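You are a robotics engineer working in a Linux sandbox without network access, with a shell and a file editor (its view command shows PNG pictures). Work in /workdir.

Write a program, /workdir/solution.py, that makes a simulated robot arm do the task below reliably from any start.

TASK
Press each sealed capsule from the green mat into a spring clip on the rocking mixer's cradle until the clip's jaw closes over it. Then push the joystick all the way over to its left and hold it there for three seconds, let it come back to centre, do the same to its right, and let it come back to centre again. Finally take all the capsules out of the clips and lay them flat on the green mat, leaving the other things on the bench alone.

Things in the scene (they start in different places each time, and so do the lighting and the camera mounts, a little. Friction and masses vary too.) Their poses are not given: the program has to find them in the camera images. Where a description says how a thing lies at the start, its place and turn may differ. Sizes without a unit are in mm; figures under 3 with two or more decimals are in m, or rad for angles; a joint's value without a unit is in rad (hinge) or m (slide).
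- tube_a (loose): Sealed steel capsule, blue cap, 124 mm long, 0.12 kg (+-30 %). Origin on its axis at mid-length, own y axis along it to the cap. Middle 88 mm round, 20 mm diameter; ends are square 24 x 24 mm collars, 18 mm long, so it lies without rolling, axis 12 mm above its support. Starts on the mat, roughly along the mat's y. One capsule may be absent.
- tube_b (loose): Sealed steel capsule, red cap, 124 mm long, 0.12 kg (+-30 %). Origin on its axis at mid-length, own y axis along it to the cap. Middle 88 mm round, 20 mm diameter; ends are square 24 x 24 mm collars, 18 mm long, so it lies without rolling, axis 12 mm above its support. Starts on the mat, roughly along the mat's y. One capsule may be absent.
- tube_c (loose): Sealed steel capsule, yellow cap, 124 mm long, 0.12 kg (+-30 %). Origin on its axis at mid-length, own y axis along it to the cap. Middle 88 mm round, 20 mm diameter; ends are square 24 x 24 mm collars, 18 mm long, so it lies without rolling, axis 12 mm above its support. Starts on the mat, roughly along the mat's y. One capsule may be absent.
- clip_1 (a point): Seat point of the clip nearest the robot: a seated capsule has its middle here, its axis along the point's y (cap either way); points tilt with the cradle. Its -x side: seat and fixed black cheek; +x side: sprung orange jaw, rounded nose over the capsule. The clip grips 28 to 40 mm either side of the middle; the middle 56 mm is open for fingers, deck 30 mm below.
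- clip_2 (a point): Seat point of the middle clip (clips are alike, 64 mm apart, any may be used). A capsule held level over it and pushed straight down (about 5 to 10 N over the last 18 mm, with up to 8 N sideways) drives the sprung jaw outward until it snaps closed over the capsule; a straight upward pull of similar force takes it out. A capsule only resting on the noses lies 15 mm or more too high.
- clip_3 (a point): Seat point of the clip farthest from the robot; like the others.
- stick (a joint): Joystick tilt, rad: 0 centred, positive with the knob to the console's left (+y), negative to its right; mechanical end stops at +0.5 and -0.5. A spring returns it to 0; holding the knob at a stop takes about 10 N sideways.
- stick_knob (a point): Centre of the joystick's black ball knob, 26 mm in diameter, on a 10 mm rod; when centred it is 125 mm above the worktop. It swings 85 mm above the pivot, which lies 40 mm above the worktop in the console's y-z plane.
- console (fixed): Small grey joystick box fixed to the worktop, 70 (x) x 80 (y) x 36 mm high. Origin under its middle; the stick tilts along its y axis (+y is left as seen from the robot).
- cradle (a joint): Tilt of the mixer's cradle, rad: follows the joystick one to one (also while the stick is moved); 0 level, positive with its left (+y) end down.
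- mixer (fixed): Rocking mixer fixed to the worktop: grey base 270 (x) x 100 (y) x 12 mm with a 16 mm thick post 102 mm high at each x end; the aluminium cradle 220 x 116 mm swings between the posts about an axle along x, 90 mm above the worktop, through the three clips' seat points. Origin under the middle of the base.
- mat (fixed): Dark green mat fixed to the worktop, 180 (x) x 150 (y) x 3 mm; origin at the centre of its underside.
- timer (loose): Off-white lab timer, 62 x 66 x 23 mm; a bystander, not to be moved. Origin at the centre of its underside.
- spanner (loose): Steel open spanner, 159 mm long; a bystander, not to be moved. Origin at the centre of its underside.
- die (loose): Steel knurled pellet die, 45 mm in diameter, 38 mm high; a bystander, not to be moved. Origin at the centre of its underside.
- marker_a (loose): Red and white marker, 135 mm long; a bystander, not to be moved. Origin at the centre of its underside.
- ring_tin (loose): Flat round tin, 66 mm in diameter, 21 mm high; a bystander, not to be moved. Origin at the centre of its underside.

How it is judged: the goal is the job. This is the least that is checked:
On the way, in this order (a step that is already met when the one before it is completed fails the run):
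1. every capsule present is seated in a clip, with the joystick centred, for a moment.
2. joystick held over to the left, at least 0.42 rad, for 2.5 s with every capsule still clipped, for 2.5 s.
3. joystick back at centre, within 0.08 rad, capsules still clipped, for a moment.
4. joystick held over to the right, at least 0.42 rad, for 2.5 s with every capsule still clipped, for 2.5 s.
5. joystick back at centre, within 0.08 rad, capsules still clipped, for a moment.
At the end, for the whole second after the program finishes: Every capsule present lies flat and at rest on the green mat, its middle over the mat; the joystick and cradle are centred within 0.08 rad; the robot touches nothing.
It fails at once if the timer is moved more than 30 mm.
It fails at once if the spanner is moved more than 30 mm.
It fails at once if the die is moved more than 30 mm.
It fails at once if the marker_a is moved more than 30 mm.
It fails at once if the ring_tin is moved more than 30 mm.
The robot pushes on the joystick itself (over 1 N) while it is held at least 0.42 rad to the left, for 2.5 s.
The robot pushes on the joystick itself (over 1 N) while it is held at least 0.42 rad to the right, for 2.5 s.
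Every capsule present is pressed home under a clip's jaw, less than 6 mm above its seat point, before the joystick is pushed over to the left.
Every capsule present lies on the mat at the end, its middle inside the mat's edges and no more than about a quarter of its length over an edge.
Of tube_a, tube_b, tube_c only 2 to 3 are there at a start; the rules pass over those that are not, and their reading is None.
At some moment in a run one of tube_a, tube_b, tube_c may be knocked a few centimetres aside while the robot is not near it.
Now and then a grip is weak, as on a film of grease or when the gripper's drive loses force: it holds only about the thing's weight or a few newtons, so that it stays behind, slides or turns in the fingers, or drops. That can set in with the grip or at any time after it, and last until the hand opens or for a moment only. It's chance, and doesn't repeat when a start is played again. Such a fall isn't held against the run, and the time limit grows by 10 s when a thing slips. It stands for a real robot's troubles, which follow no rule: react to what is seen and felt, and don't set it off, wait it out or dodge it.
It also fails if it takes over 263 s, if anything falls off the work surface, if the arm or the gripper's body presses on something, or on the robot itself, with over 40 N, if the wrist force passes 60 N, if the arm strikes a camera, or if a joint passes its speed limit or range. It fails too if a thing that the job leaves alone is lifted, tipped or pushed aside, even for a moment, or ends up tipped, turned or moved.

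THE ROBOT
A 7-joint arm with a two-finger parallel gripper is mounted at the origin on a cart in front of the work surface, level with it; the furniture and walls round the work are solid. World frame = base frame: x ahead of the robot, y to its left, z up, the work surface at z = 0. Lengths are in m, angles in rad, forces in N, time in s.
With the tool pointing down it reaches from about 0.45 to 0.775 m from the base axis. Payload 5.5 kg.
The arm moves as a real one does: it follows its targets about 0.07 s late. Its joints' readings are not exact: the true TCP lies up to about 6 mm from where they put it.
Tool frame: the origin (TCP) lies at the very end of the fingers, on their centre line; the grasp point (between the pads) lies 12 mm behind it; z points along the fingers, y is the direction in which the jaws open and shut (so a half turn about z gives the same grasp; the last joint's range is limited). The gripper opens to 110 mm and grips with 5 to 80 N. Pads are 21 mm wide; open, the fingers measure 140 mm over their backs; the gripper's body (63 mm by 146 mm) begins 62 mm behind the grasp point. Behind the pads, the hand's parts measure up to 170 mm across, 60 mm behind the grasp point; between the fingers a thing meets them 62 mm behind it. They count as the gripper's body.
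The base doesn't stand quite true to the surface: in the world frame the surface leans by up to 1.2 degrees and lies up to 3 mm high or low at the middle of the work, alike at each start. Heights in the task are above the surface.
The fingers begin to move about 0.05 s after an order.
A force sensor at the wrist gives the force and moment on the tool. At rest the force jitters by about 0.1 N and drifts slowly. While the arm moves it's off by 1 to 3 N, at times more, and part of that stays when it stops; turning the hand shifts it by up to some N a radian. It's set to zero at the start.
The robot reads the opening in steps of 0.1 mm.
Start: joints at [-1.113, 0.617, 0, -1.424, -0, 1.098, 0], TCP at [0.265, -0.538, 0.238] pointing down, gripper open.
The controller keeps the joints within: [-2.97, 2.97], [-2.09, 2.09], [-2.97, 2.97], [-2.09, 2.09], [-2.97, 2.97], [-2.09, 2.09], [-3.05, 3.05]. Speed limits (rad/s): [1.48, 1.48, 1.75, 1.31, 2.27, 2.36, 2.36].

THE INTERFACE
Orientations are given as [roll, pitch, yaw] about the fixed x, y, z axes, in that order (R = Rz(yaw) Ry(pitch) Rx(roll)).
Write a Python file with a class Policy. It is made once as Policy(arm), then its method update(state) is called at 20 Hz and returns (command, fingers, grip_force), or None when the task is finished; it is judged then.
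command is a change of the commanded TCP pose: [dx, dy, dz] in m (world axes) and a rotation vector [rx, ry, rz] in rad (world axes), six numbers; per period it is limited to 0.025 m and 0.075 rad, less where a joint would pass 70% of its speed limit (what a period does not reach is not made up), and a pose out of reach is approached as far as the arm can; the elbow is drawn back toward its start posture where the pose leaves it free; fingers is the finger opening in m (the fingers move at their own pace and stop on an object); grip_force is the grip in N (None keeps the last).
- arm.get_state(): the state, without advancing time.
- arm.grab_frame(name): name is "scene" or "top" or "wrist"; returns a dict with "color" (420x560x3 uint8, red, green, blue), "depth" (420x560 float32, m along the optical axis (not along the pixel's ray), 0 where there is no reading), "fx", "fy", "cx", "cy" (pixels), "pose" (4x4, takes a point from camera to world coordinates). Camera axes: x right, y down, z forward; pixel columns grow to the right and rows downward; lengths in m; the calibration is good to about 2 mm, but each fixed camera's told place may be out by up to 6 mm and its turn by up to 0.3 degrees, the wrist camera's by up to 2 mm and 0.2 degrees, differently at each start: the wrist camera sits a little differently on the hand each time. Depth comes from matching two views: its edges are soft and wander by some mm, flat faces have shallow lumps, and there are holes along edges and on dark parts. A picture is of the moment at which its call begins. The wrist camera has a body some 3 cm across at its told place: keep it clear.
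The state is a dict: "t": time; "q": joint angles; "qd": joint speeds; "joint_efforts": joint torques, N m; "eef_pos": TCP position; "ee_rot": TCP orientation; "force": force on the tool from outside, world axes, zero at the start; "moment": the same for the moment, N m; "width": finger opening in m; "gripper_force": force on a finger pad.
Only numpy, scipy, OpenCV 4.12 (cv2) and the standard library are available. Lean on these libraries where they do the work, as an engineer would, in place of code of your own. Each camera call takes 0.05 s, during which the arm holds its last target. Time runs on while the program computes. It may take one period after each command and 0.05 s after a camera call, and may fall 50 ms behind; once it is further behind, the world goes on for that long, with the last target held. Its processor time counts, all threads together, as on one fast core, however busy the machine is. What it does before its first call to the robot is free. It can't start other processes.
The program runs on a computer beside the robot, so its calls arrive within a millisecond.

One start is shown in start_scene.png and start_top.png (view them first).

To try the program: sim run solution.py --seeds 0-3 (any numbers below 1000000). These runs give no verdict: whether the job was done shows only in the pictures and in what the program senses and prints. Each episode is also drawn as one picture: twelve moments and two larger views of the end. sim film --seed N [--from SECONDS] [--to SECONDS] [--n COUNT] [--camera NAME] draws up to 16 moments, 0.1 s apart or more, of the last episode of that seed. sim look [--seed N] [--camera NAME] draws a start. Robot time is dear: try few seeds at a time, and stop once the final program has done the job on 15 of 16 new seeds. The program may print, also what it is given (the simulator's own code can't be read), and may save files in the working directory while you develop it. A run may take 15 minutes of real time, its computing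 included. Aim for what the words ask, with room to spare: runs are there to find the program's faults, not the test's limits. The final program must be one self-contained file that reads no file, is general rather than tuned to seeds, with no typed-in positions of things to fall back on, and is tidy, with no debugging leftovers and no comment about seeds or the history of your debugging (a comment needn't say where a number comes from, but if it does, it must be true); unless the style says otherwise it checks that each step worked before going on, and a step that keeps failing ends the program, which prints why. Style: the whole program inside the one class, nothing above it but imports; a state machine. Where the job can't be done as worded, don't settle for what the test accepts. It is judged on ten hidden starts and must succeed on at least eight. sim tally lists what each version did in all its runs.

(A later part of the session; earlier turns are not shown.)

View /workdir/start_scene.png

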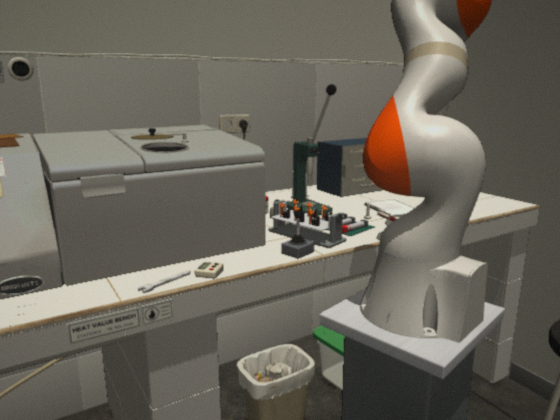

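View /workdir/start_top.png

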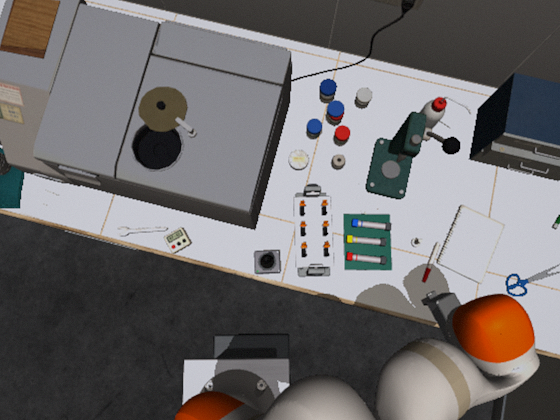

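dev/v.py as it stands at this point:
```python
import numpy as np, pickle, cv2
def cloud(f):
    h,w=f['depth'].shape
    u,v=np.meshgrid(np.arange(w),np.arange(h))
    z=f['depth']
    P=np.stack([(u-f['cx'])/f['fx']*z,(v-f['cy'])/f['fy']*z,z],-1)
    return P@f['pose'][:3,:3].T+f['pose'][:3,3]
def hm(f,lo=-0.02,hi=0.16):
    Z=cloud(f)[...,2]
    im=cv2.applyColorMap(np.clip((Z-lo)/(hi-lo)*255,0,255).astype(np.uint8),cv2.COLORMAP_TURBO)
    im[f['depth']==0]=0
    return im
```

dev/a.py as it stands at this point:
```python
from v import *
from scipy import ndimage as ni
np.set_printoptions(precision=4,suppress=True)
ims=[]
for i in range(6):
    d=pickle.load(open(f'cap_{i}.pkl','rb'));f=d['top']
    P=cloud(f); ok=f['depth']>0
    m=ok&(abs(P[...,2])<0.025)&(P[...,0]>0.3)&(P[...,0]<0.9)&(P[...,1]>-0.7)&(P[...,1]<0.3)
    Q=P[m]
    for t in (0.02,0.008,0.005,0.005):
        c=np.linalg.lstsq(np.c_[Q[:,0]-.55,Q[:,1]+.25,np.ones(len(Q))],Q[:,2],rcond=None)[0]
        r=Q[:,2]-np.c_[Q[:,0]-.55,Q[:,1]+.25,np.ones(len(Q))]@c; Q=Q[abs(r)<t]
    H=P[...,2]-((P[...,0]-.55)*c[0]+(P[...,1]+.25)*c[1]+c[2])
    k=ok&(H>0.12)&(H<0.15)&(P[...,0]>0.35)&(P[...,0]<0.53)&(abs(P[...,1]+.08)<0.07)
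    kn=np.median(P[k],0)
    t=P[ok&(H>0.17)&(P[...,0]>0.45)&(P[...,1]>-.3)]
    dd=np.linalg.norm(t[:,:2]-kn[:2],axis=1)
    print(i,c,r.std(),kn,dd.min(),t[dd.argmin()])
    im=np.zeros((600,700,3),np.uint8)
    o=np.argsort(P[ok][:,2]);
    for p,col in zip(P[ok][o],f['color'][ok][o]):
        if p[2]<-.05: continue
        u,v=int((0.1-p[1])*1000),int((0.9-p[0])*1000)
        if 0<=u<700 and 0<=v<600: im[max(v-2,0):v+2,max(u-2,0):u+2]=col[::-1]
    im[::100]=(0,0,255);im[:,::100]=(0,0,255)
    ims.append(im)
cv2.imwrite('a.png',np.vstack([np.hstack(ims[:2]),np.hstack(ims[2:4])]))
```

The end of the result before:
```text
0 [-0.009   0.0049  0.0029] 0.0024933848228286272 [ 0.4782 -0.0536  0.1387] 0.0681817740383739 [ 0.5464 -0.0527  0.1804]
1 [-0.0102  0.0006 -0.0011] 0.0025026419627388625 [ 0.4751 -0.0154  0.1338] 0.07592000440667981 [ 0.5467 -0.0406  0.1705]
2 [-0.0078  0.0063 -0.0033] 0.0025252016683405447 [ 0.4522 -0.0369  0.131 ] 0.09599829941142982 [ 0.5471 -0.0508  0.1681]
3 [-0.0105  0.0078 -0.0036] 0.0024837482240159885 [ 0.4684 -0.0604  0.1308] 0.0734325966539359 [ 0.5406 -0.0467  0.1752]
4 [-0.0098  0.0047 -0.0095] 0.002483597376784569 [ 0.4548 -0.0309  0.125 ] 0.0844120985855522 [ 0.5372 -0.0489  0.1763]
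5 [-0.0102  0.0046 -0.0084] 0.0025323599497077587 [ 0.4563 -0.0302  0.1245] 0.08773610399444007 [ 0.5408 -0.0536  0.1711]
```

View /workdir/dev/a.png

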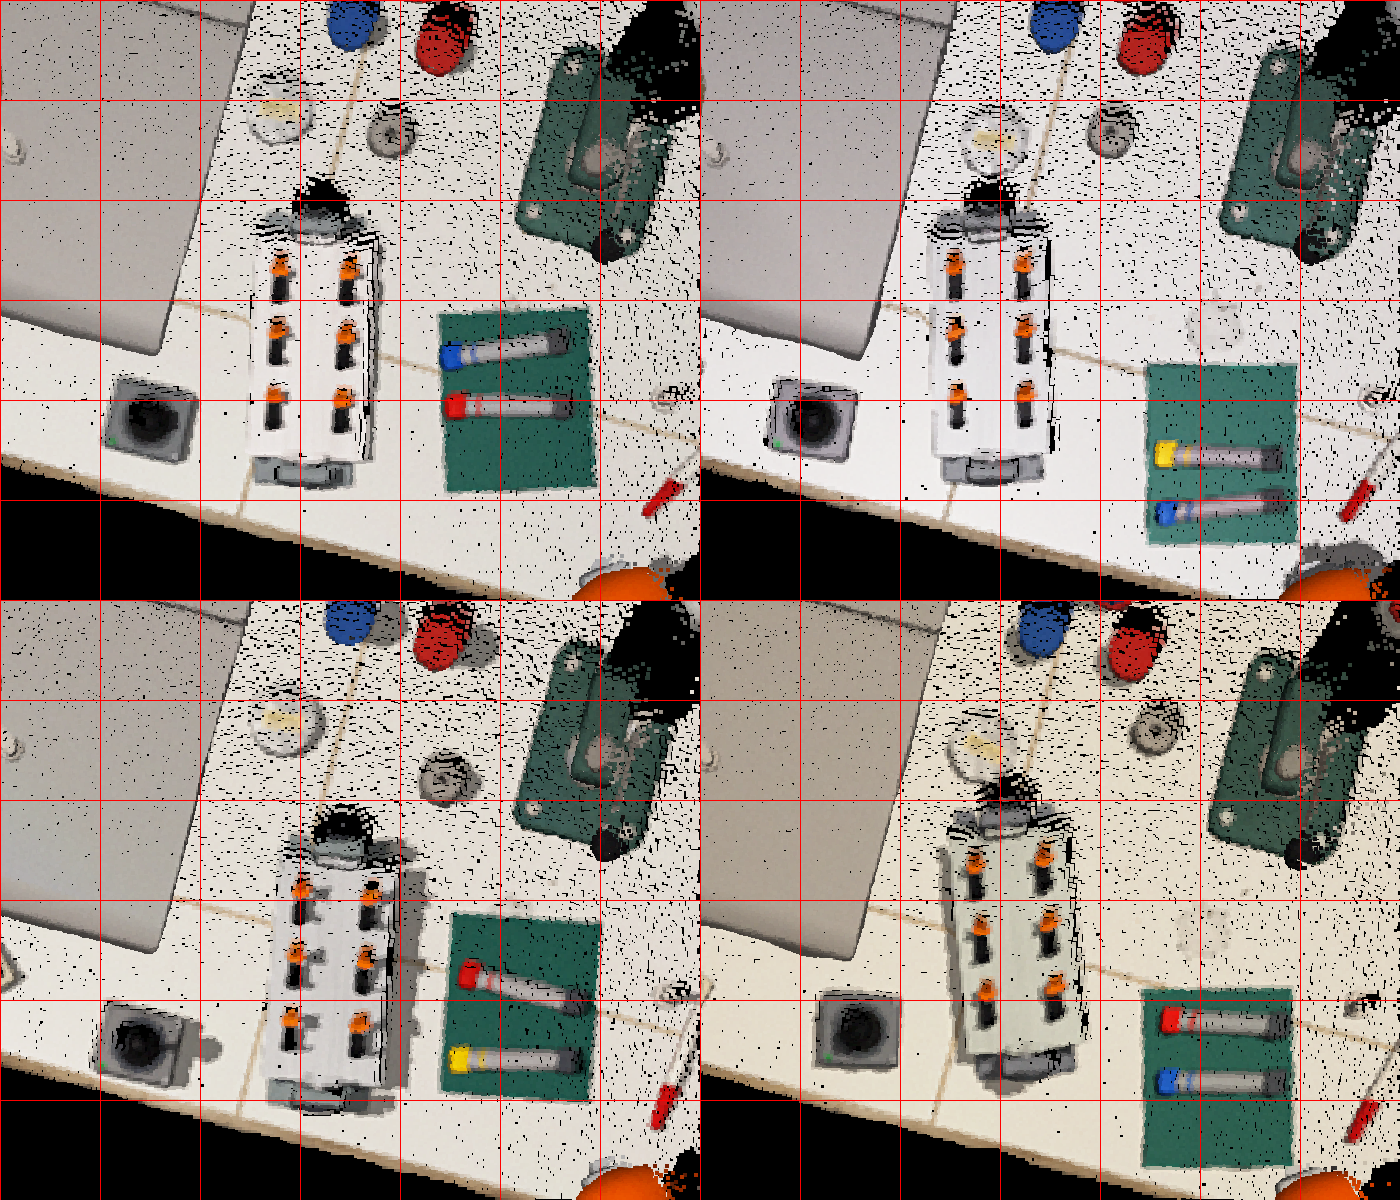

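```bash
cd /workdir/dev; cat > base.py <<'E'
import cv2
import numpy as np
from scipy import ndimage, optimize
from scipy.spatial.transform import Rotation
import pickle, glob

class Base:
    DT=0.05
    def __init__(self, arm):
        self.arm=arm; self.g=None; self.opening=0.11; self.grip=40.; self.log=[]; self.frames={}
        np.set_printoptions(precision=4,suppress=True,linewidth=200)
    def update(self,st):
        self.now=st
        if self.g is None:
            self.pos=np.array(st['eef_pos']); self.rot=Rotation.from_euler('xyz',st['ee_rot']); self.g=self.main()
        self.log.append((dict(st),self.pos.copy()))
        try: c=next(self.g)
        except StopIteration:
            n=len(glob.glob('/workdir/dev/ex_*.pkl')); print('saved',n)
            pickle.dump((self.frames,self.log),open(f'/workdir/dev/ex_{n}.pkl','wb')); return None
        return c,self.opening,self.grip
    def snap(self,k,cam='wrist'):
        f=self.arm.grab_frame(cam); f['st']=dict(self.now); self.frames[k]=f; return f
    def step(self,pos,rot=None):
        rot=self.rot if rot is None else rot
        c=np.r_[pos-self.pos,(rot*self.rot.inv()).as_rotvec()]
        self.pos,self.rot=np.array(pos,float),rot
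        return c
    def wait(self,s):
        for _ in range(round(s/self.DT)): yield np.zeros(6)
    def move(self,pos,rot=None,speed=0.2,spin=0.8):
        p0,r0=self.pos,self.rot; pos=np.array(pos)
        turn=np.zeros(3) if rot is None else (rot*r0.inv()).as_rotvec()
        T=max(1.5*np.linalg.norm(pos-p0)/speed,1.5*np.linalg.norm(turn)/spin,0.3)
        n=int(np.ceil(T/self.DT))
        for i in range(1,n+1):
            s=i/n; s=s*s*(3-2*s)
            yield self.step(p0+s*(pos-p0),Rotation.from_rotvec(s*turn)*r0)
    def down(self,yaw): return Rotation.from_euler('xyz',[np.pi,0,yaw])
    def cloud(self,f):
        v,u=np.indices(f['depth'].shape); z=f['depth']
        P=np.stack([(u-f['cx'])/f['fx']*z,(v-f['cy'])/f['fy']*z,z],-1)
        return P@f['pose'][:3,:3].T+f['pose'][:3,3]
    def rect(self,xy):
        (cx,cy),(a,b),ang=cv2.minAreaRect((xy*1000).astype(np.float32))
        ang=np.radians(ang)
        while ang>np.pi/4: ang-=np.pi/2; a,b=b,a
        return np.array([cx,cy])/1000,np.array([a,b])/1000,ang
    def coarse(self,f):
        P=self.cloud(f); ok=(f['depth']>0)&(np.hypot(P[...,0],P[...,1])<0.85)&(P[...,0]>0.25)
        Q=P[ok&(abs(P[...,2])<0.03)]
        for t in (0.012,0.006,0.005,0.005):
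            A=np.c_[Q[:,:2],np.ones(len(Q))]; c=np.linalg.lstsq(A,Q[:,2],rcond=None)[0]; Q=Q[abs(Q[:,2]-A@c)<t]
        H=P[...,2]-P[...,:2]@c[:2]-c[2]
        hsv=cv2.cvtColor(f['color'],cv2.COLOR_RGB2HSV)
        def best(m,size):
            l,n=ndimage.label(m); r=[self.rect(P[l==i][:,:2]) for i in np.flatnonzero(np.bincount(l.ravel())>100) if i]
            return min(r,key=lambda r:abs(r[1]-size).sum())
        mat=best(ok&(H<0.012)&(hsv[...,0]>65)&(hsv[...,0]<97)&(hsv[...,1]>70),(.18,.15))
        mix=best(ok&(H>0.05)&(H<0.12),(.27,.116))
        con=best(ok&(H>0.025)&(H<0.05),(.07,.08))
        return mat,mix,con
E
cat > t.py <<'E'
from base import *
b=Base(None)
for i in range(6):
    d=pickle.load(open(f'cap_{i}.pkl','rb')); print(b.coarse(d['top']))
    P=b.cloud(d['top'])[d['top']['depth']>0]
    Q=P[(P[:,0]>.55)&(P[:,0]<.7)&(P[:,1]<-.4)&(P[:,1]>-.6)&(P[:,2]>.15)]; print('  lever',Q.min(0),Q.max(0))
    Q=P[(P[:,0]>.58)&(P[:,0]<.65)&(P[:,1]<.05)&(P[:,1]>-.03)]; print('  mach',np.median(Q[:,2]))
E
python3 t.py
cat > e1_.py <<'E'
class Policy(Base):
    def main(s):
        mat,mix,con=s.coarse(s.snap('top','top'))
        h=np.pi/2
        yield from s.move(np.r_[mat[0]+[-.02,0.04],0.14],s.down(h+mat[2])); yield from s.wait(.5); s.snap('mat')
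        print(s.pos-s.now['eef_pos'],s.now['force'],s.now['q'])
        yield from s.move(np.r_[mat[0]+[0,0.0],0.07]); yield from s.wait(.5); s.snap('mat2')
        yield from s.move(np.r_[mat[0]+[0,0.02],0.16])
        yield from s.move(np.r_[mix[0]+[0,0.02],0.16],s.down(h+mix[2])); yield from s.wait(.5); s.snap('mix')
        print(s.pos-s.now['eef_pos'],s.now['force'],s.now['q'])
        yield from s.move(np.r_[mix[0]+[0,0.0],0.13]); yield from s.wait(.5); s.snap('mix2')
        s.opening=0.02; yield from s.wait(1); s.snap('mix2c'); s.opening=.11
        yield from s.move(np.r_[mix[0]+[0,-0.07],0.15],Rotation.from_rotvec([.6,0,0])*s.down(h+mix[2])); yield from s.wait(.5); s.snap('side')
        yield from s.move(np.r_[mix[0]+[0,-0.07],0.2],s.down(h))
        yield from s.move([.44,-.2,.2],s.down(h+1.5))
        yield from s.move([.44,-.2,.2],s.down(h+3))
        yield from s.move([.44,-.15,.2],s.down(-.7))
        yield from s.move(np.r_[con[0],.2],Rotation.from_rotvec([0,-.12,0])*s.down(-.45)); yield from s.wait(.5); s.snap('con'); s.snap('scene','scene'); s.snap('top2','top')
        print(s.pos-s.now['eef_pos'],s.now['force'],s.now['q'])
E
cat base.py e1_.py > e1.py; cd ..; sim run dev/e1.py --seeds 4; ls pics
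```

```text
((array([ 0.4991, -0.4179]), array([0.1772, 0.1486]), np.float64(0.035500091294756765)), (array([ 0.5529, -0.2089]), array([0.2808, 0.1138]), np.float64(-0.049841059800832976)), (array([ 0.4759, -0.0475]), array([0.0672, 0.0804]), np.float64(-0.26215292243385746)))
  lever [ 0.6367 -0.5385  0.3957] [ 0.6976 -0.4929  0.5022]
  mach 0.32428683155738125
((array([ 0.4463, -0.4229]), array([0.1757, 0.1494]), np.float64(-0.001763678431904836)), (array([ 0.555 , -0.1892]), array([0.281 , 0.1157]), np.float64(0.022080994725362933)), (array([ 0.4755, -0.013 ]), array([0.0672, 0.0778]), np.float64(-0.15580291325290574)))
  lever [ 0.6366 -0.5414  0.3729] [ 0.6999 -0.4958  0.4997]
  mach 0.3201560577334397
((array([ 0.492 , -0.4215]), array([0.1787, 0.1469]), np.float64(-0.08203428316409234)), (array([ 0.5304, -0.228 ]), array([0.2894, 0.1151]), np.float64(-0.0928210176852946)), (array([ 0.4538, -0.036 ]), array([0.0713, 0.0773]), np.float64(-0.22243839951999633)))
  lever [ 0.6394 -0.5479  0.4038] [ 0.6978 -0.4926  0.4998]
  mach 0.3199404446727645
((array([ 0.4213, -0.4192]), array([0.1773, 0.1484]), np.float64(-0.0004601942363655631)), (array([ 0.5646, -0.2144]), array([0.2926, 0.1147]), np.float64(0.08847113519643542)), (array([ 0.4665, -0.0585]), array([0.0691, 0.0782]), np.float64(-0.023385750164203856)))
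  lever [ 0.6305 -0.5874  0.2635] [ 0.6977 -0.4867  0.4963]
  mach 0.3195277720244787
((array([ 0.5076, -0.375 ]), array([0.1783, 0.1489]), np.float64(-0.005339504827554409)), (array([ 0.5626, -0.1976]), array([0.2894, 0.1139]), np.float64(-0.09319465918623293)), (array([ 0.4541, -0.0311]), array([0.0698, 0.0827]), np.float64(-0.16163723341099678)))
  lever [ 0.6284 -0.5302  0.3664] [ 0.6997 -0.4936  0.4923]
  mach 0.3132829446036256
((array([ 0.5344, -0.3647]), array([0.1787, 0.1494]), np.float64(-0.05648684514307112)), (array([ 0.5734, -0.1884]), array([0.295 , 0.1165]), np.float64(-0.05810524813751239)), (array([ 0.4558, -0.0297]), array([0.0698, 0.0767]), np.float64(-0.2612574345173182)))
  lever [ 0.6324 -0.5713  0.2942] [ 0.6992 -0.4944  0.4927]
  mach 0.3138415316071632
seed 4: ran (22.1 s)
  peaks (forces smoothed over 0.04 s; joint_speed as a share of its limit): {'wrist_N': 2.98, 'joint_speed': 0.46}
  printed:
    [0. 0. 0.] [-0.0332  0.3265  0.1196] [-0.576   0.7283 -0.0388 -1.5181  0.0331  0.8958  0.9546]
    [ 0.  0. -0.] [-0.0558 -0.1074  0.3094] [-0.2945  0.6955 -0.0167 -1.5155  0.0133  0.9306  1.3645]
    [-0.  0. -0.] [0.4061 0.4814 0.1548] [-0.3838  0.3414  0.3668 -2.013  -0.1803  0.6956 -2.6032]
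    saved 0
seed 4 drawn, picture: /workdir/pics/film_7_4.png
1 run
film_7_4.png
```

```bash
cd /workdir/dev; cat > a.py <<'E'
from v import *
F,L=pickle.load(open('ex_0.pkl','rb'))
g=lambda k:F[k]['color'][...,::-1]
cv2.imwrite('a.png',np.vstack([np.hstack([g(k) for k in ('mat','mat2','mix')]),np.hstack([hm(F[k],-.01,.04 if 'mat' in k else .12) for k in ('mat','mat2','mix')]),np.hstack([g(k) for k in ('con','scene','top2')])]))
up=lambda a:cv2.resize(a,None,fx=1.7,fy=1.7,interpolation=cv2.INTER_CUBIC)
cv2.imwrite('b.png',up(np.vstack([np.hstack([g('mix2'),g('mix2c')]),np.hstack([g('side'),hm(F['con'])])])))
E
python3 a.py
```

View /workdir/dev/a.png

View /workdir/dev/b.png

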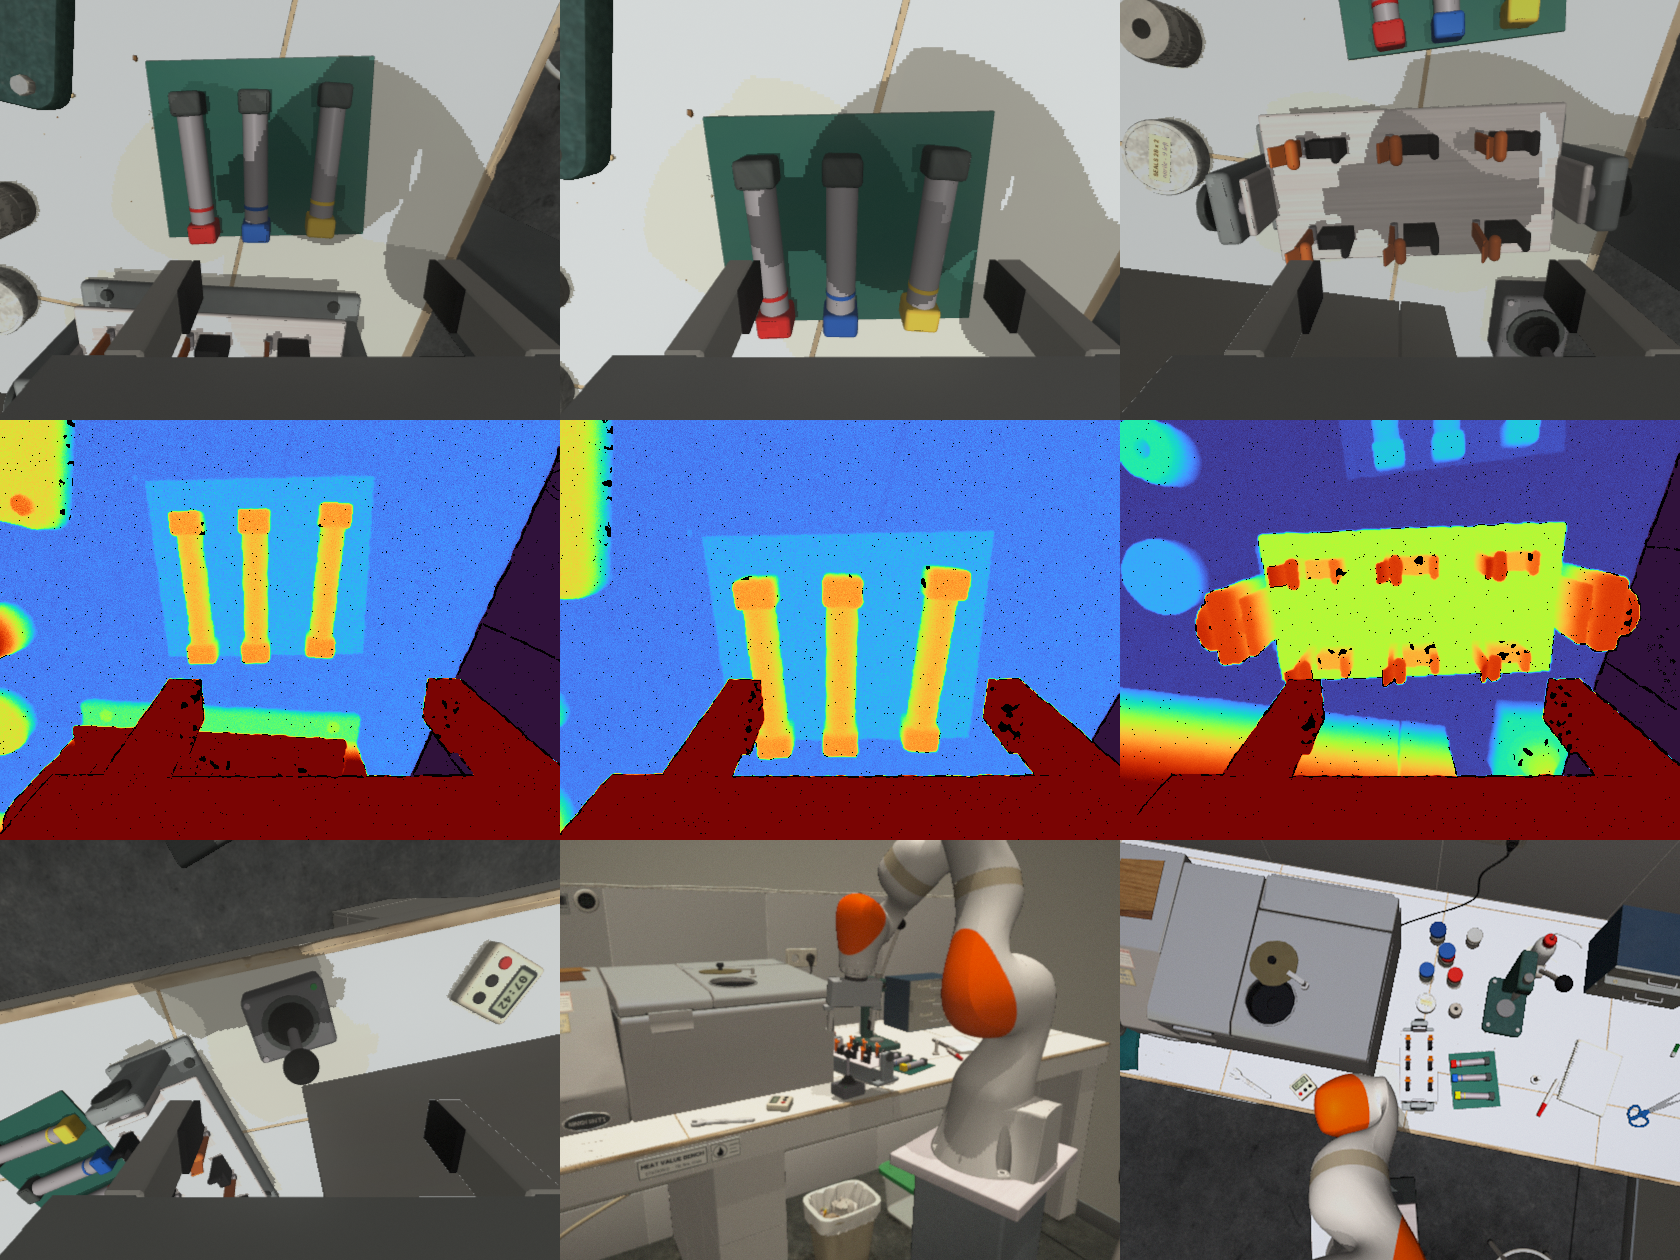

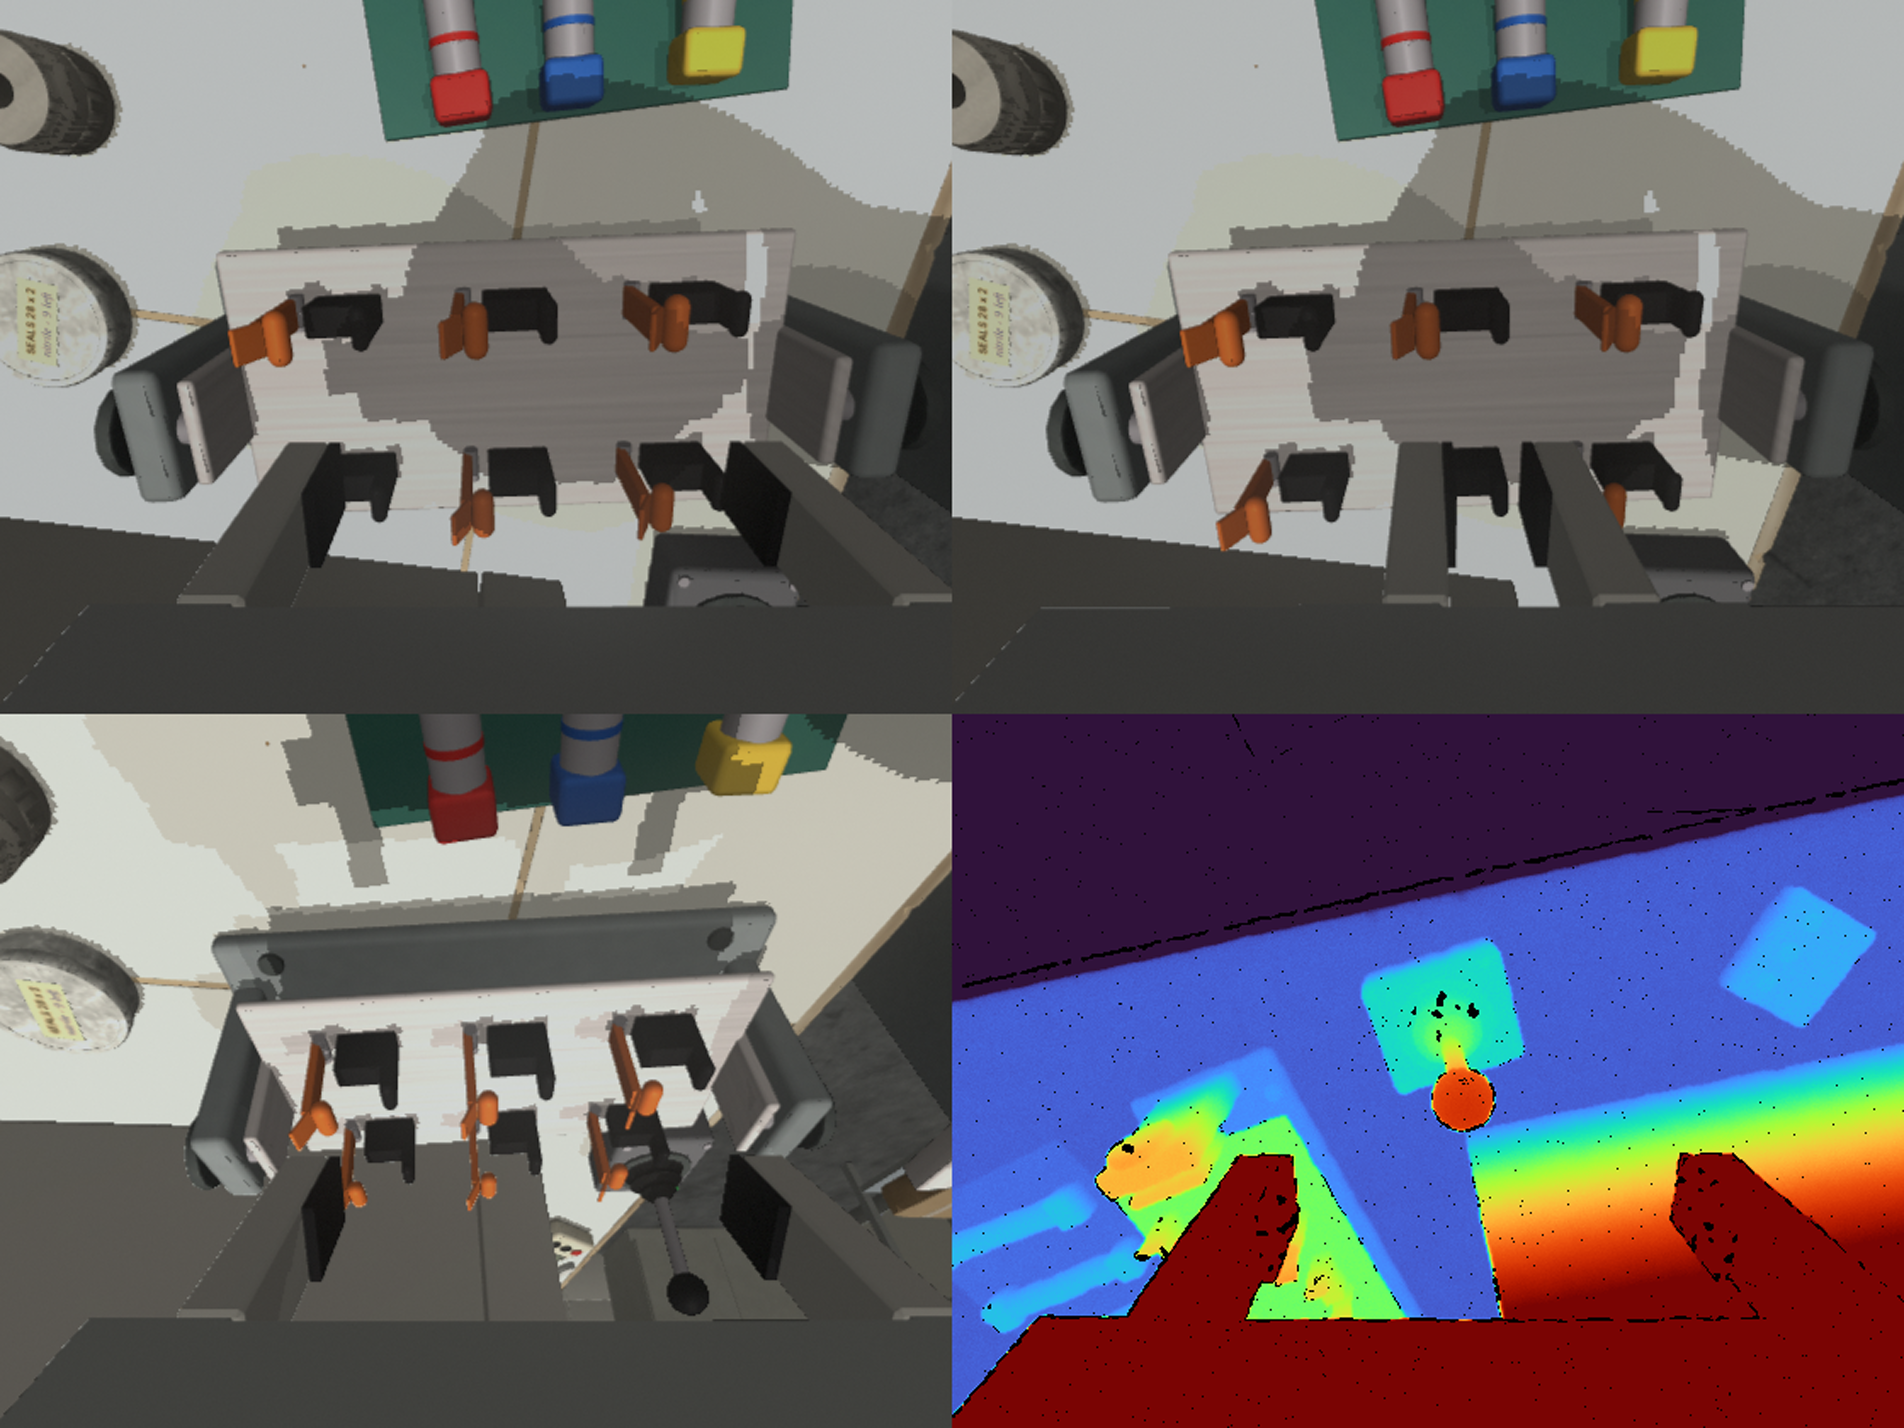

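```bash
cd /workdir/dev; cat > a.py <<'E'
from base import *
b=Base(None)
F,L=pickle.load(open('ex_0.pkl','rb'))
def plane(Q,ts):
    for t in ts:
        A=np.c_[Q[:,:2]-[.55,-.25],np.ones(len(Q))]; c=np.linalg.lstsq(A,Q[:,2],rcond=None)[0]; Q=Q[abs(Q[:,2]-A@c)<t]
    return c
def plot(x,y,col,xr,yr,s):
    im=np.full((int((yr[1]-yr[0])*s),int((xr[1]-xr[0])*s),3),255,np.uint8)
    for g in range(-300,300,10):
        cv2.line(im,(int((g-xr[0])*s),0),(int((g-xr[0])*s),9999),(255,0,0) if g==0 else (255,220,200)); cv2.line(im,(0,int((yr[1]-g)*s)),(9999,int((yr[1]-g)*s)),(255,0,0) if g==0 else (255,220,200))
    for a,c,k in zip(x*1000,y*1000,col): cv2.circle(im,(int((a-xr[0])*s),int((yr[1]-c)*s)),1,tuple(int(v) for v in k[::-1]),-1)
    return im
ims=[]
for k in ('mat','mat2','mix','mix2c','side','con'):
    f=F[k];P=b.cloud(f);ok=f['depth']>0
    R=Rotation.from_euler('xyz',f['st']['ee_rot'])
    c=plane(P[ok&(abs(P[...,2])<.01)],(.004,.002,.0015,.0015))
    print(k,c,'cam',R.inv().apply(f['pose'][:3,3]-f['st']['eef_pos']),(R.inv()*Rotation.from_matrix(f['pose'][:3,:3])).as_euler('xyz'))
    H=P[...,2]-(P[...,:2]-[.55,-.25])@c[:2]-c[2]
    if k in('mix','mix2c','side'):
        l,n=ndimage.label(ok&(abs(H-.06)<.003)); m=l==np.bincount(l.ravel())[1:].argmax()+1
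        r=b.rect(P[m][:,:2]); print(r,np.median(H[m]),plane(P[m],(.002,.001)))
        Q=Rotation.from_euler('z',-r[2]).apply(np.c_[P[ok][:,:2]-r[0],H[ok]-.09]); col=f['color'][ok]
        m=(abs(abs(Q[:,1])-.034)<.006)
        if k!='side': ims.append(plot(Q[m,0],Q[m,2],col[m],(-140,140),(-35,30),6))
        if k=='mix':
            m=(Q[:,2]>-.035)&(Q[:,2]<.035); ims.append(plot(Q[m,0],Q[m,1],col[m],(-140,140),(-65,65),6))
cv2.imwrite('a.png',np.vstack(ims))
ims=[]
for k in ('mix','mix2c'):
    f=F[k];P=b.cloud(f);ok=f['depth']>0
    R=Rotation.from_euler('xyz',f['st']['ee_rot']);Q=R.inv().apply(P[ok]-f['st']['eef_pos']);col=f['color'][ok];m=Q[:,2]<.008
    ims.append(np.hstack([plot(Q[m,1],-Q[m,2],col[m],(-90,90),(-10,90),6),plot(Q[m,0],-Q[m,2],col[m],(-50,30),(-10,90),6)]))
cv2.imwrite('b.png',np.vstack(ims))
print([(round(s['t'],2),round(s['width'],4)) for s,p in L if .021<s['width']<.109][:30])
E
python3 a.py
```

View /workdir/dev/a.png

View /workdir/dev/b.png

```text
mat [-0.0019  0.0026 -0.0016] cam [-0.0811  0.0165 -0.1382] [-0.3226 -0.0011 -1.5706]
mat2 [-0.0021  0.0031 -0.0015] cam [-0.0811  0.0165 -0.1382] [-0.3226 -0.0011 -1.5706]
mix [-0.0011  0.0048 -0.0019] cam [-0.0811  0.0165 -0.1382] [-0.3226 -0.0011 -1.5706]
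(array([ 0.5658, -0.198 ]), array([0.2236, 0.1158]), np.float64(-0.06952861131729815)) 0.060448059920608324 [-0.0013  0.0045  0.0586]
mix2c [-0.0012  0.0044 -0.0018] cam [-0.0811  0.0165 -0.1382] [-0.3226 -0.0011 -1.5706]
(array([ 0.5577, -0.1969]), array([0.2403, 0.1166]), np.float64(-0.06960744088556448)) 0.060457924781332016 [-0.0014  0.0044  0.0586]
side [ 0.0033  0.0025 -0.0017] cam [-0.0811  0.0165 -0.1382] [-0.3226 -0.0011 -1.5706]
(array([ 0.5656, -0.1958]), array([0.2696, 0.1229]), np.float64(-0.07094794302025598)) 0.06047796939433102 [0.0031 0.0051 0.0587]
con [-0.001  -0.0011 -0.0005] cam [-0.0811  0.0165 -0.1382] [-0.3226 -0.0011 -1.5706]
[(7.8, 0.1008), (7.85, 0.0841), (7.9, 0.0645), (7.95, 0.044), (8.0, 0.0285), (8.05, 0.023), (8.1, 0.021), (8.85, 0.0291), (8.9, 0.046), (8.95, 0.0655), (9.0, 0.0861), (9.05, 0.1014), (9.1, 0.1071), (9.15, 0.1089)]
```

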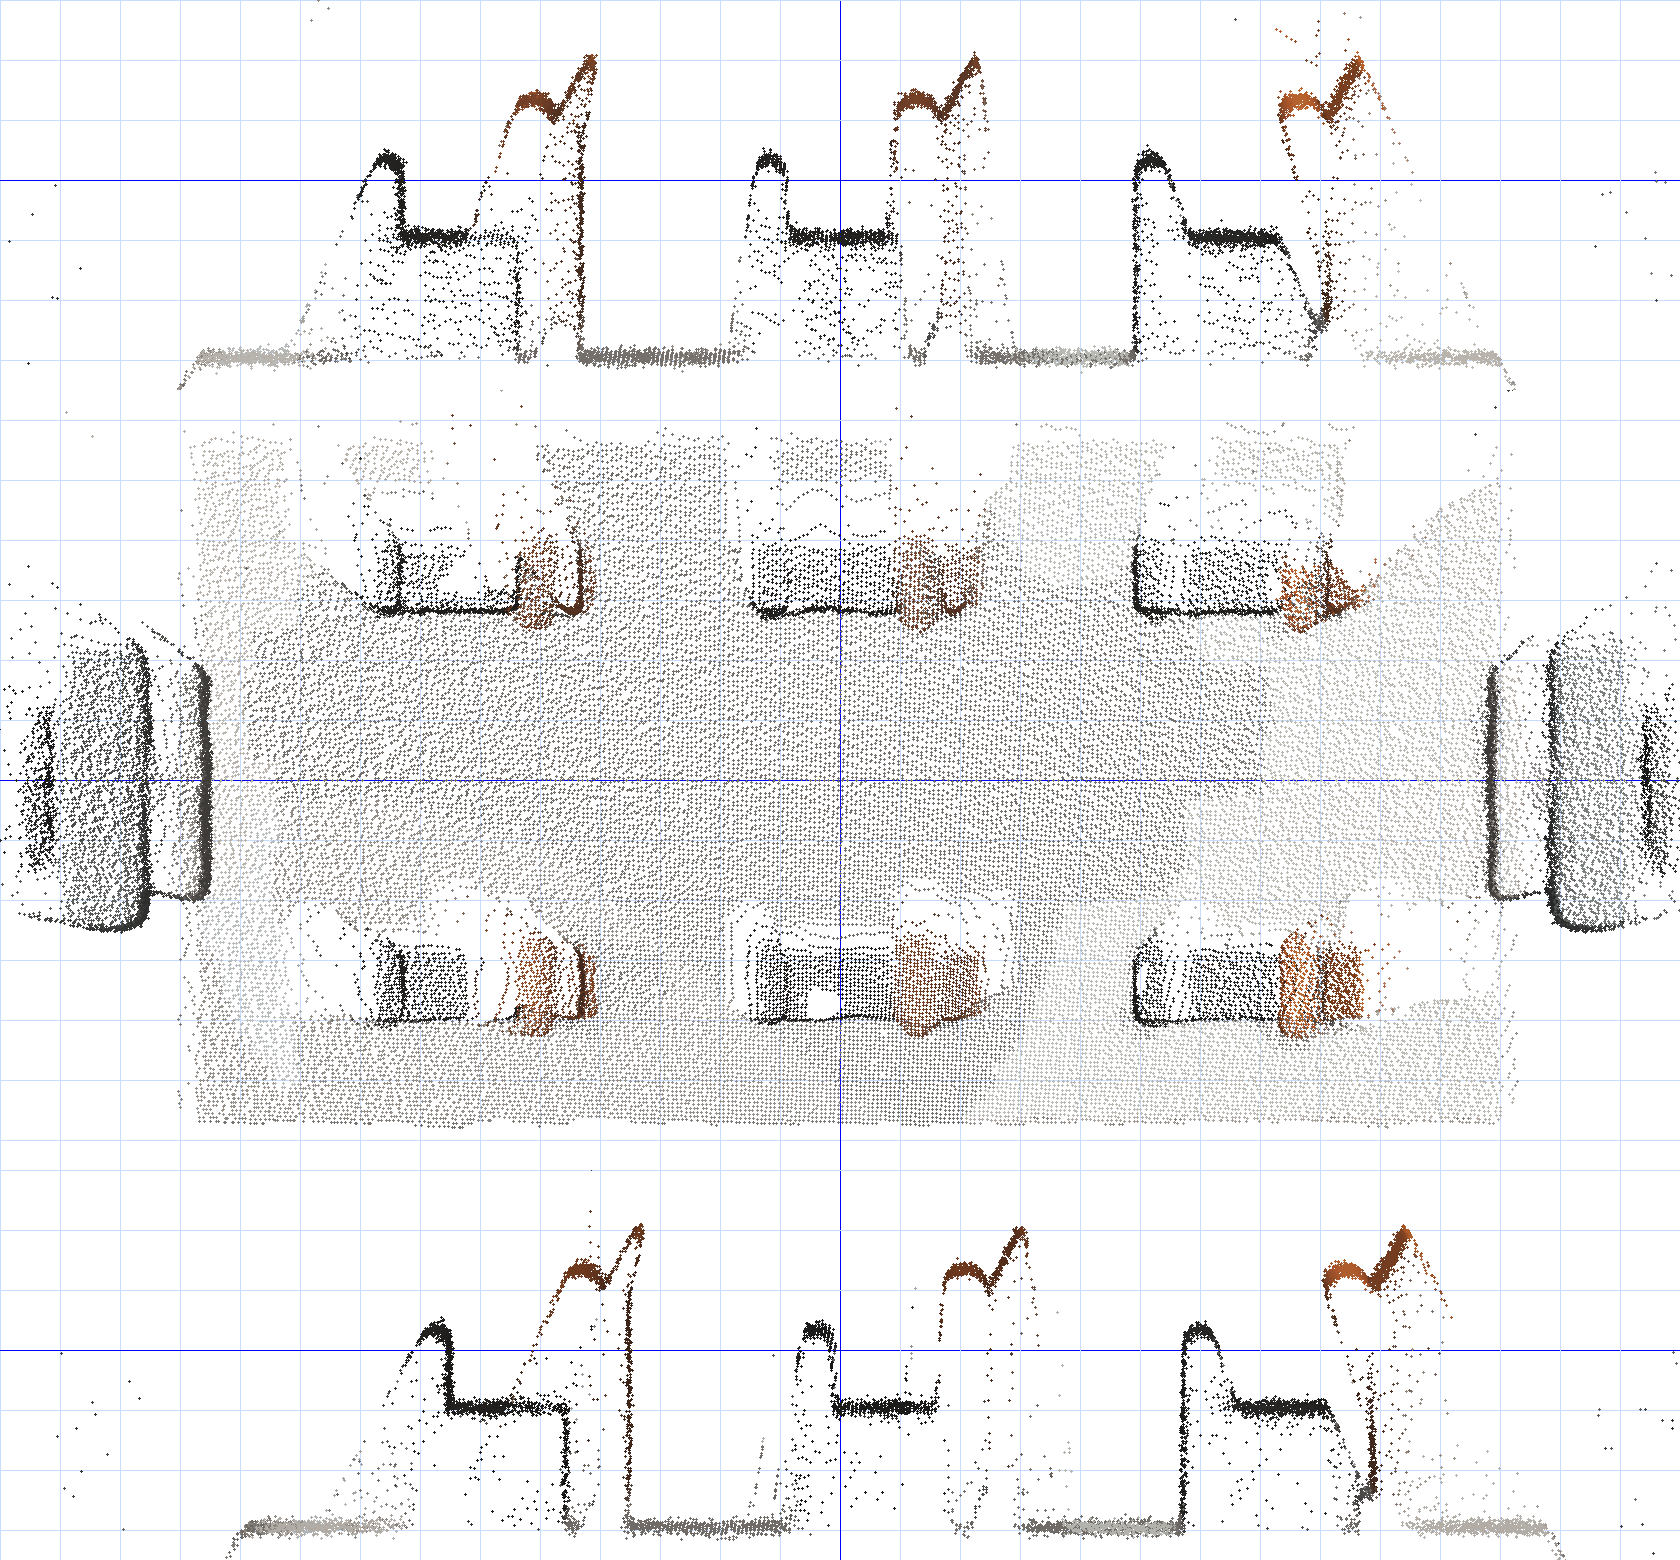

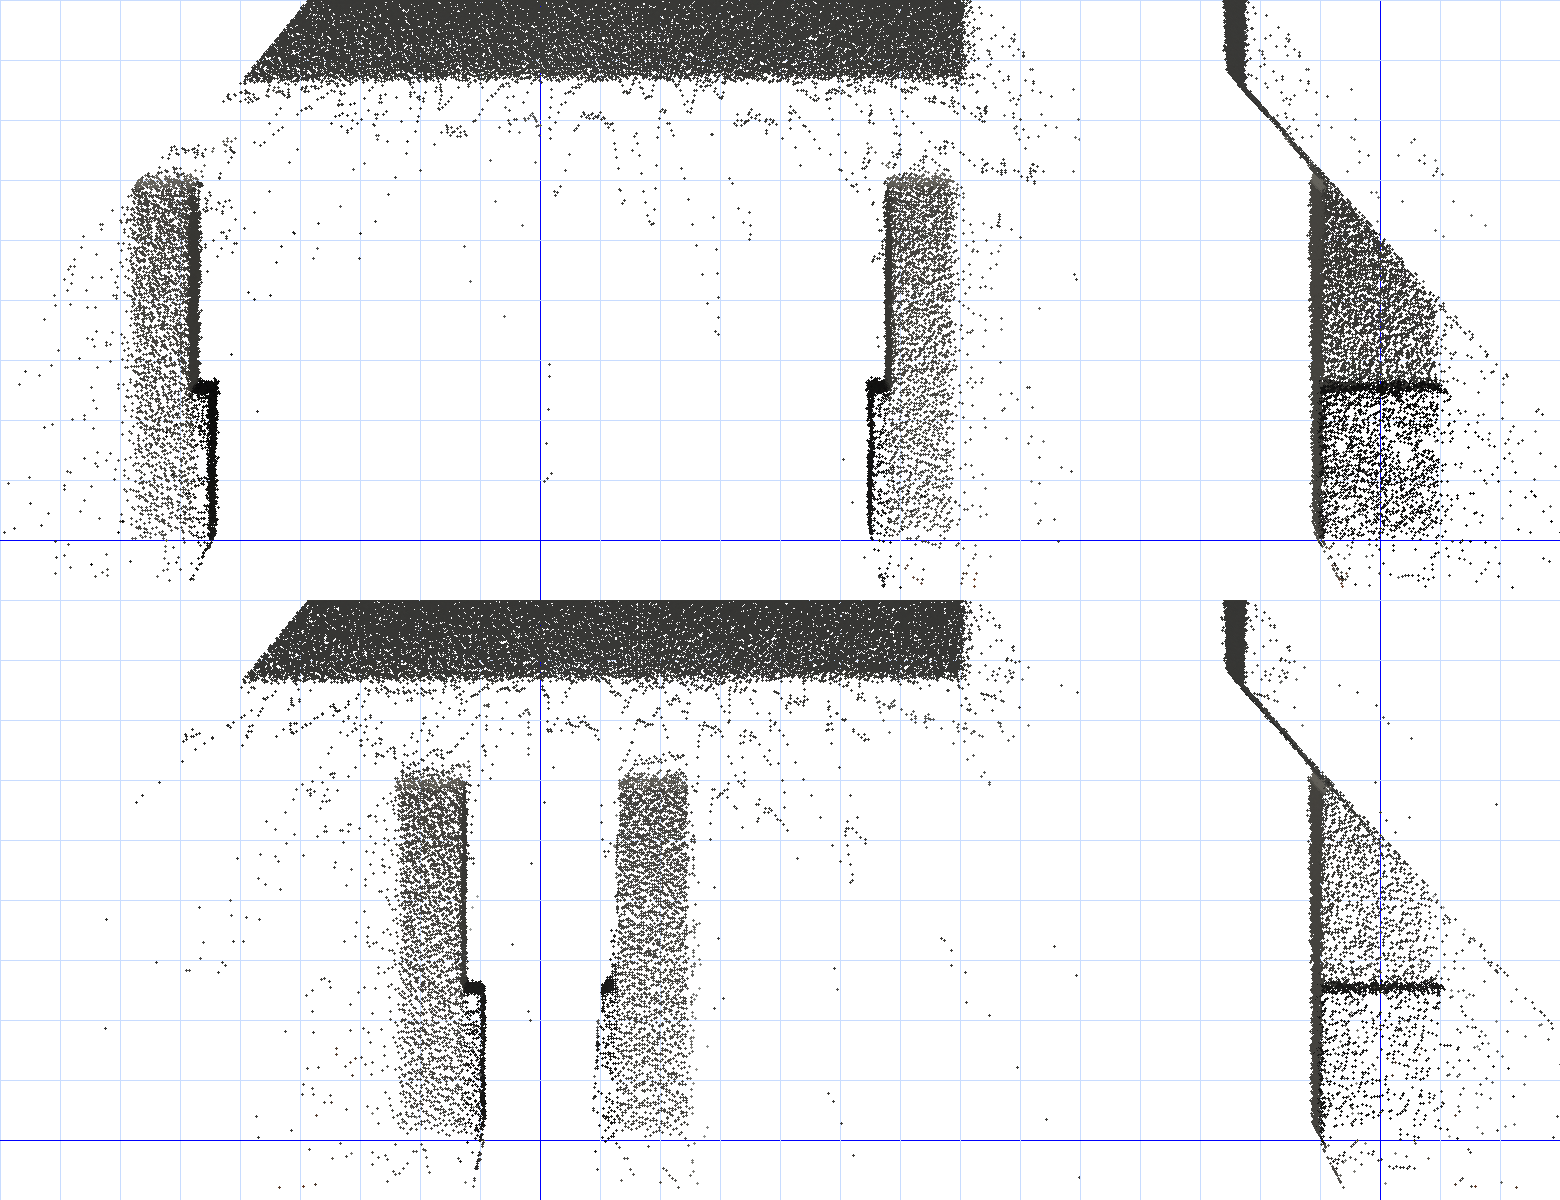

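```bash
cd /workdir/dev; cat > a.py <<'E'
from base import *
b=Base(None)
for i in range(6):
    d=pickle.load(open(f'cap_{i}.pkl','rb'));f=d['wrist'];st=d['st']
    P=b.cloud(f);ok=f['depth']>0
    R=Rotation.from_euler('xyz',st['ee_rot']);Q=R.inv().apply(P[ok]-st['eef_pos']);x,y,z=Q.T
    side=np.median(x[(z>-.05)&(z<-.01)&(abs(abs(y)-.063)<.003)&(abs(x)<.02)])
    inn=[np.median(y[(z>-.02)&(z<-.006)&(abs(x)<.006)&(abs(y-s*.055)<.006)]) for s in(-1,1)]
    m=(abs(x-side-.0105)<.006)&(abs(abs(y-np.mean(inn))-.0565)<.0007)&(abs(z+.025)<.006)
    print(i,side,inn,np.mean(inn),np.median(z[m]),m.sum(),R.inv().apply(f['pose'][:3,3]-st['eef_pos']))
    hsv=cv2.cvtColor(f['color'],cv2.COLOR_RGB2HSV)
    for nm,m in dict(red=(hsv[...,0]<6)|(hsv[...,0]>170),blue=abs(hsv[...,0]-110.)<10,yel=abs(hsv[...,0]-28.)<8,org=abs(hsv[...,0]-12.)<6,grn=abs(hsv[...,0]-80.)<15).items():
        l,n=ndimage.label(m&ok&(hsv[...,1]>100)&(hsv[...,2]>30))
        for j in np.flatnonzero(np.bincount(l.ravel())>150)[1:]:
            print('   ',nm,(l==j).sum(),np.percentile(hsv[l==j],[10,50,90],axis=0).T.ravel(),np.median(P[l==j],0),np.percentile(P[l==j][:,2],90).round(4))
E
python3 a.py
```

```text
0 -0.009334011779193713 [np.float64(-0.05534765000811766), np.float64(0.05466745151647413)] -0.0003400992458217622 -0.027821103697591304 138 [-0.0811  0.0165 -0.1382]
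    red 620 [  0.   0.   1. 174. 196. 198. 105. 164. 185.] [ 0.4037 -0.5641  0.0158] 0.0178
    red 403 [  1.    1.    2.  172.2 204.  207.   89.  178.  195. ] [ 0.4867 -0.357   0.0275] 0.0295
    blue 430 [109.  109.  109.  184.  196.5 199.   77.  134.5 167. ] [ 0.5322 -0.352   0.0272] 0.0293
    grn 12470 [ 82.  83.  83. 111. 117. 122.  92.  96. 102.] [ 0.4717 -0.4337  0.005 ] 0.006
    grn 374 [ 82.  83.  83. 120. 123. 126.  91.  91.  92.] [ 0.5729 -0.3961  0.0049] 0.0076
1 -0.010458705747049084 [np.float64(-0.054818106939870076), np.float64(0.055237395364634755)] 0.0002096442123823393 -0.027869530525840253 168 [-0.0811  0.0165 -0.1382]
    red 602 [  0.   1.   1. 178. 195. 197. 130. 188. 221.] [ 0.4023 -0.5533  0.0158] 0.0174
    blue 306 [108. 109. 109. 175. 190. 193.  78. 170. 177.] [ 0.3846 -0.3638  0.0283] 0.0298
    yel 353 [ 23.   24.   25.  163.4 175.  182.  109.  229.  240. ] [ 0.4425 -0.3608  0.0275] 0.0293
    grn 12673 [ 80.  81.  82. 106. 118. 122. 105. 108. 120.] [ 0.4755 -0.4221  0.0046] 0.0057
2 -0.008720518755313001 [np.float64(-0.05512445255770541), np.float64(0.05519328914248191)] 3.4418292388250366e-05 -0.026917880628667533 136 [-0.0811  0.0165 -0.1382]
    red 608 [  0.    0.    1.  172.7 198.5 201.   88.  176.  194. ] [ 0.3917 -0.5634  0.0139] 0.0158
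    red 391 [  1.   1.   2. 180. 202. 213.  67. 180. 201.] [ 0.5156 -0.3688  0.0249] 0.0265
    yel 345 [ 23.   25.   27.  153.4 170.  186.   80.  229.  240. ] [ 0.4314 -0.361   0.0257] 0.0273
    org 317 [ 11.   11.   12.  145.  202.  209.   84.  107.  230.4] [ 0.4694 -0.2601  0.0921] 0.102
    grn 8496 [ 80.  81.  82. 102. 114. 121.  98. 104. 116.] [ 0.5359 -0.4408  0.0021] 0.0032
    grn 151 [ 80.  81.  82. 113. 123. 130.  51.  52.  53.] [ 0.4264 -0.4117  0.0031] 0.0041
3 -0.010014706022396958 [np.float64(-0.053073996410855), np.float64(0.056585301004898295)] 0.0017556522970216468 -0.028287126606726193 178 [-0.0811  0.0165 -0.1382]
    red 603 [  2.   2.   4. 128. 153. 159. 159. 202. 222.] [ 0.3884 -0.5703  0.0174] 0.0191
    red 410 [  1.    1.    2.  182.9 204.  208.   96.  219.5 233. ] [ 0.4799 -0.3785  0.029 ] 0.0306
    blue 335 [108. 108. 109. 177. 189. 191.  78. 182. 190.] [ 0.42   -0.377   0.0298] 0.0312
    grn 11033 [ 78.  79.  79. 107. 117. 120. 103. 105. 107.] [ 0.4123 -0.4274  0.0066] 0.0077
4 -0.010580047986064996 [np.float64(-0.05485763009020539), np.float64(0.055244366185180804)] 0.00019336804748770753 -0.025443345947531476 165 [-0.0811  0.0165 -0.1382]
    red 622 [  0.   0.   1. 168. 191. 196. 111. 173. 198.] [ 0.4088 -0.5763  0.0128] 0.0147
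    blue 376 [108.  108.  109.  179.5 196.  202.   60.  173.5 197. ] [ 0.5164 -0.3117  0.0246] 0.0262
    yel 330 [ 23.  28.  30. 156. 168. 182.  85. 222. 224.] [ 0.4629 -0.3157  0.0247] 0.0263
    grn 9301 [ 81.  81.  82. 118. 124. 127.  75. 109. 112.] [ 0.4983 -0.3894  0.0017] 0.0029
5 -0.011659223769723344 [np.float64(-0.055212125018689544), np.float64(0.05475418580569133)] -0.0002289696064991069 -0.026367707282566957 166 [-0.0811  0.0165 -0.1382]
    red 628 [  0.    1.    1.  177.  198.  202.  139.  214.5 233. ] [ 0.406  -0.5758  0.014 ] 0.0158
    red 327 [  1.    1.    1.  177.6 203.  211.   75.6 228.  233. ] [ 0.4881 -0.2996  0.0256] 0.0273
    yel 254 [ 22.   23.   30.  164.  174.5 190.   82.  192.5 236. ] [ 0.5336 -0.3128  0.0234] 0.0266
    grn 7713 [ 79.  79.  80. 118. 120. 122. 117. 119. 122.] [ 0.5102 -0.382   0.0025] 0.0037
```

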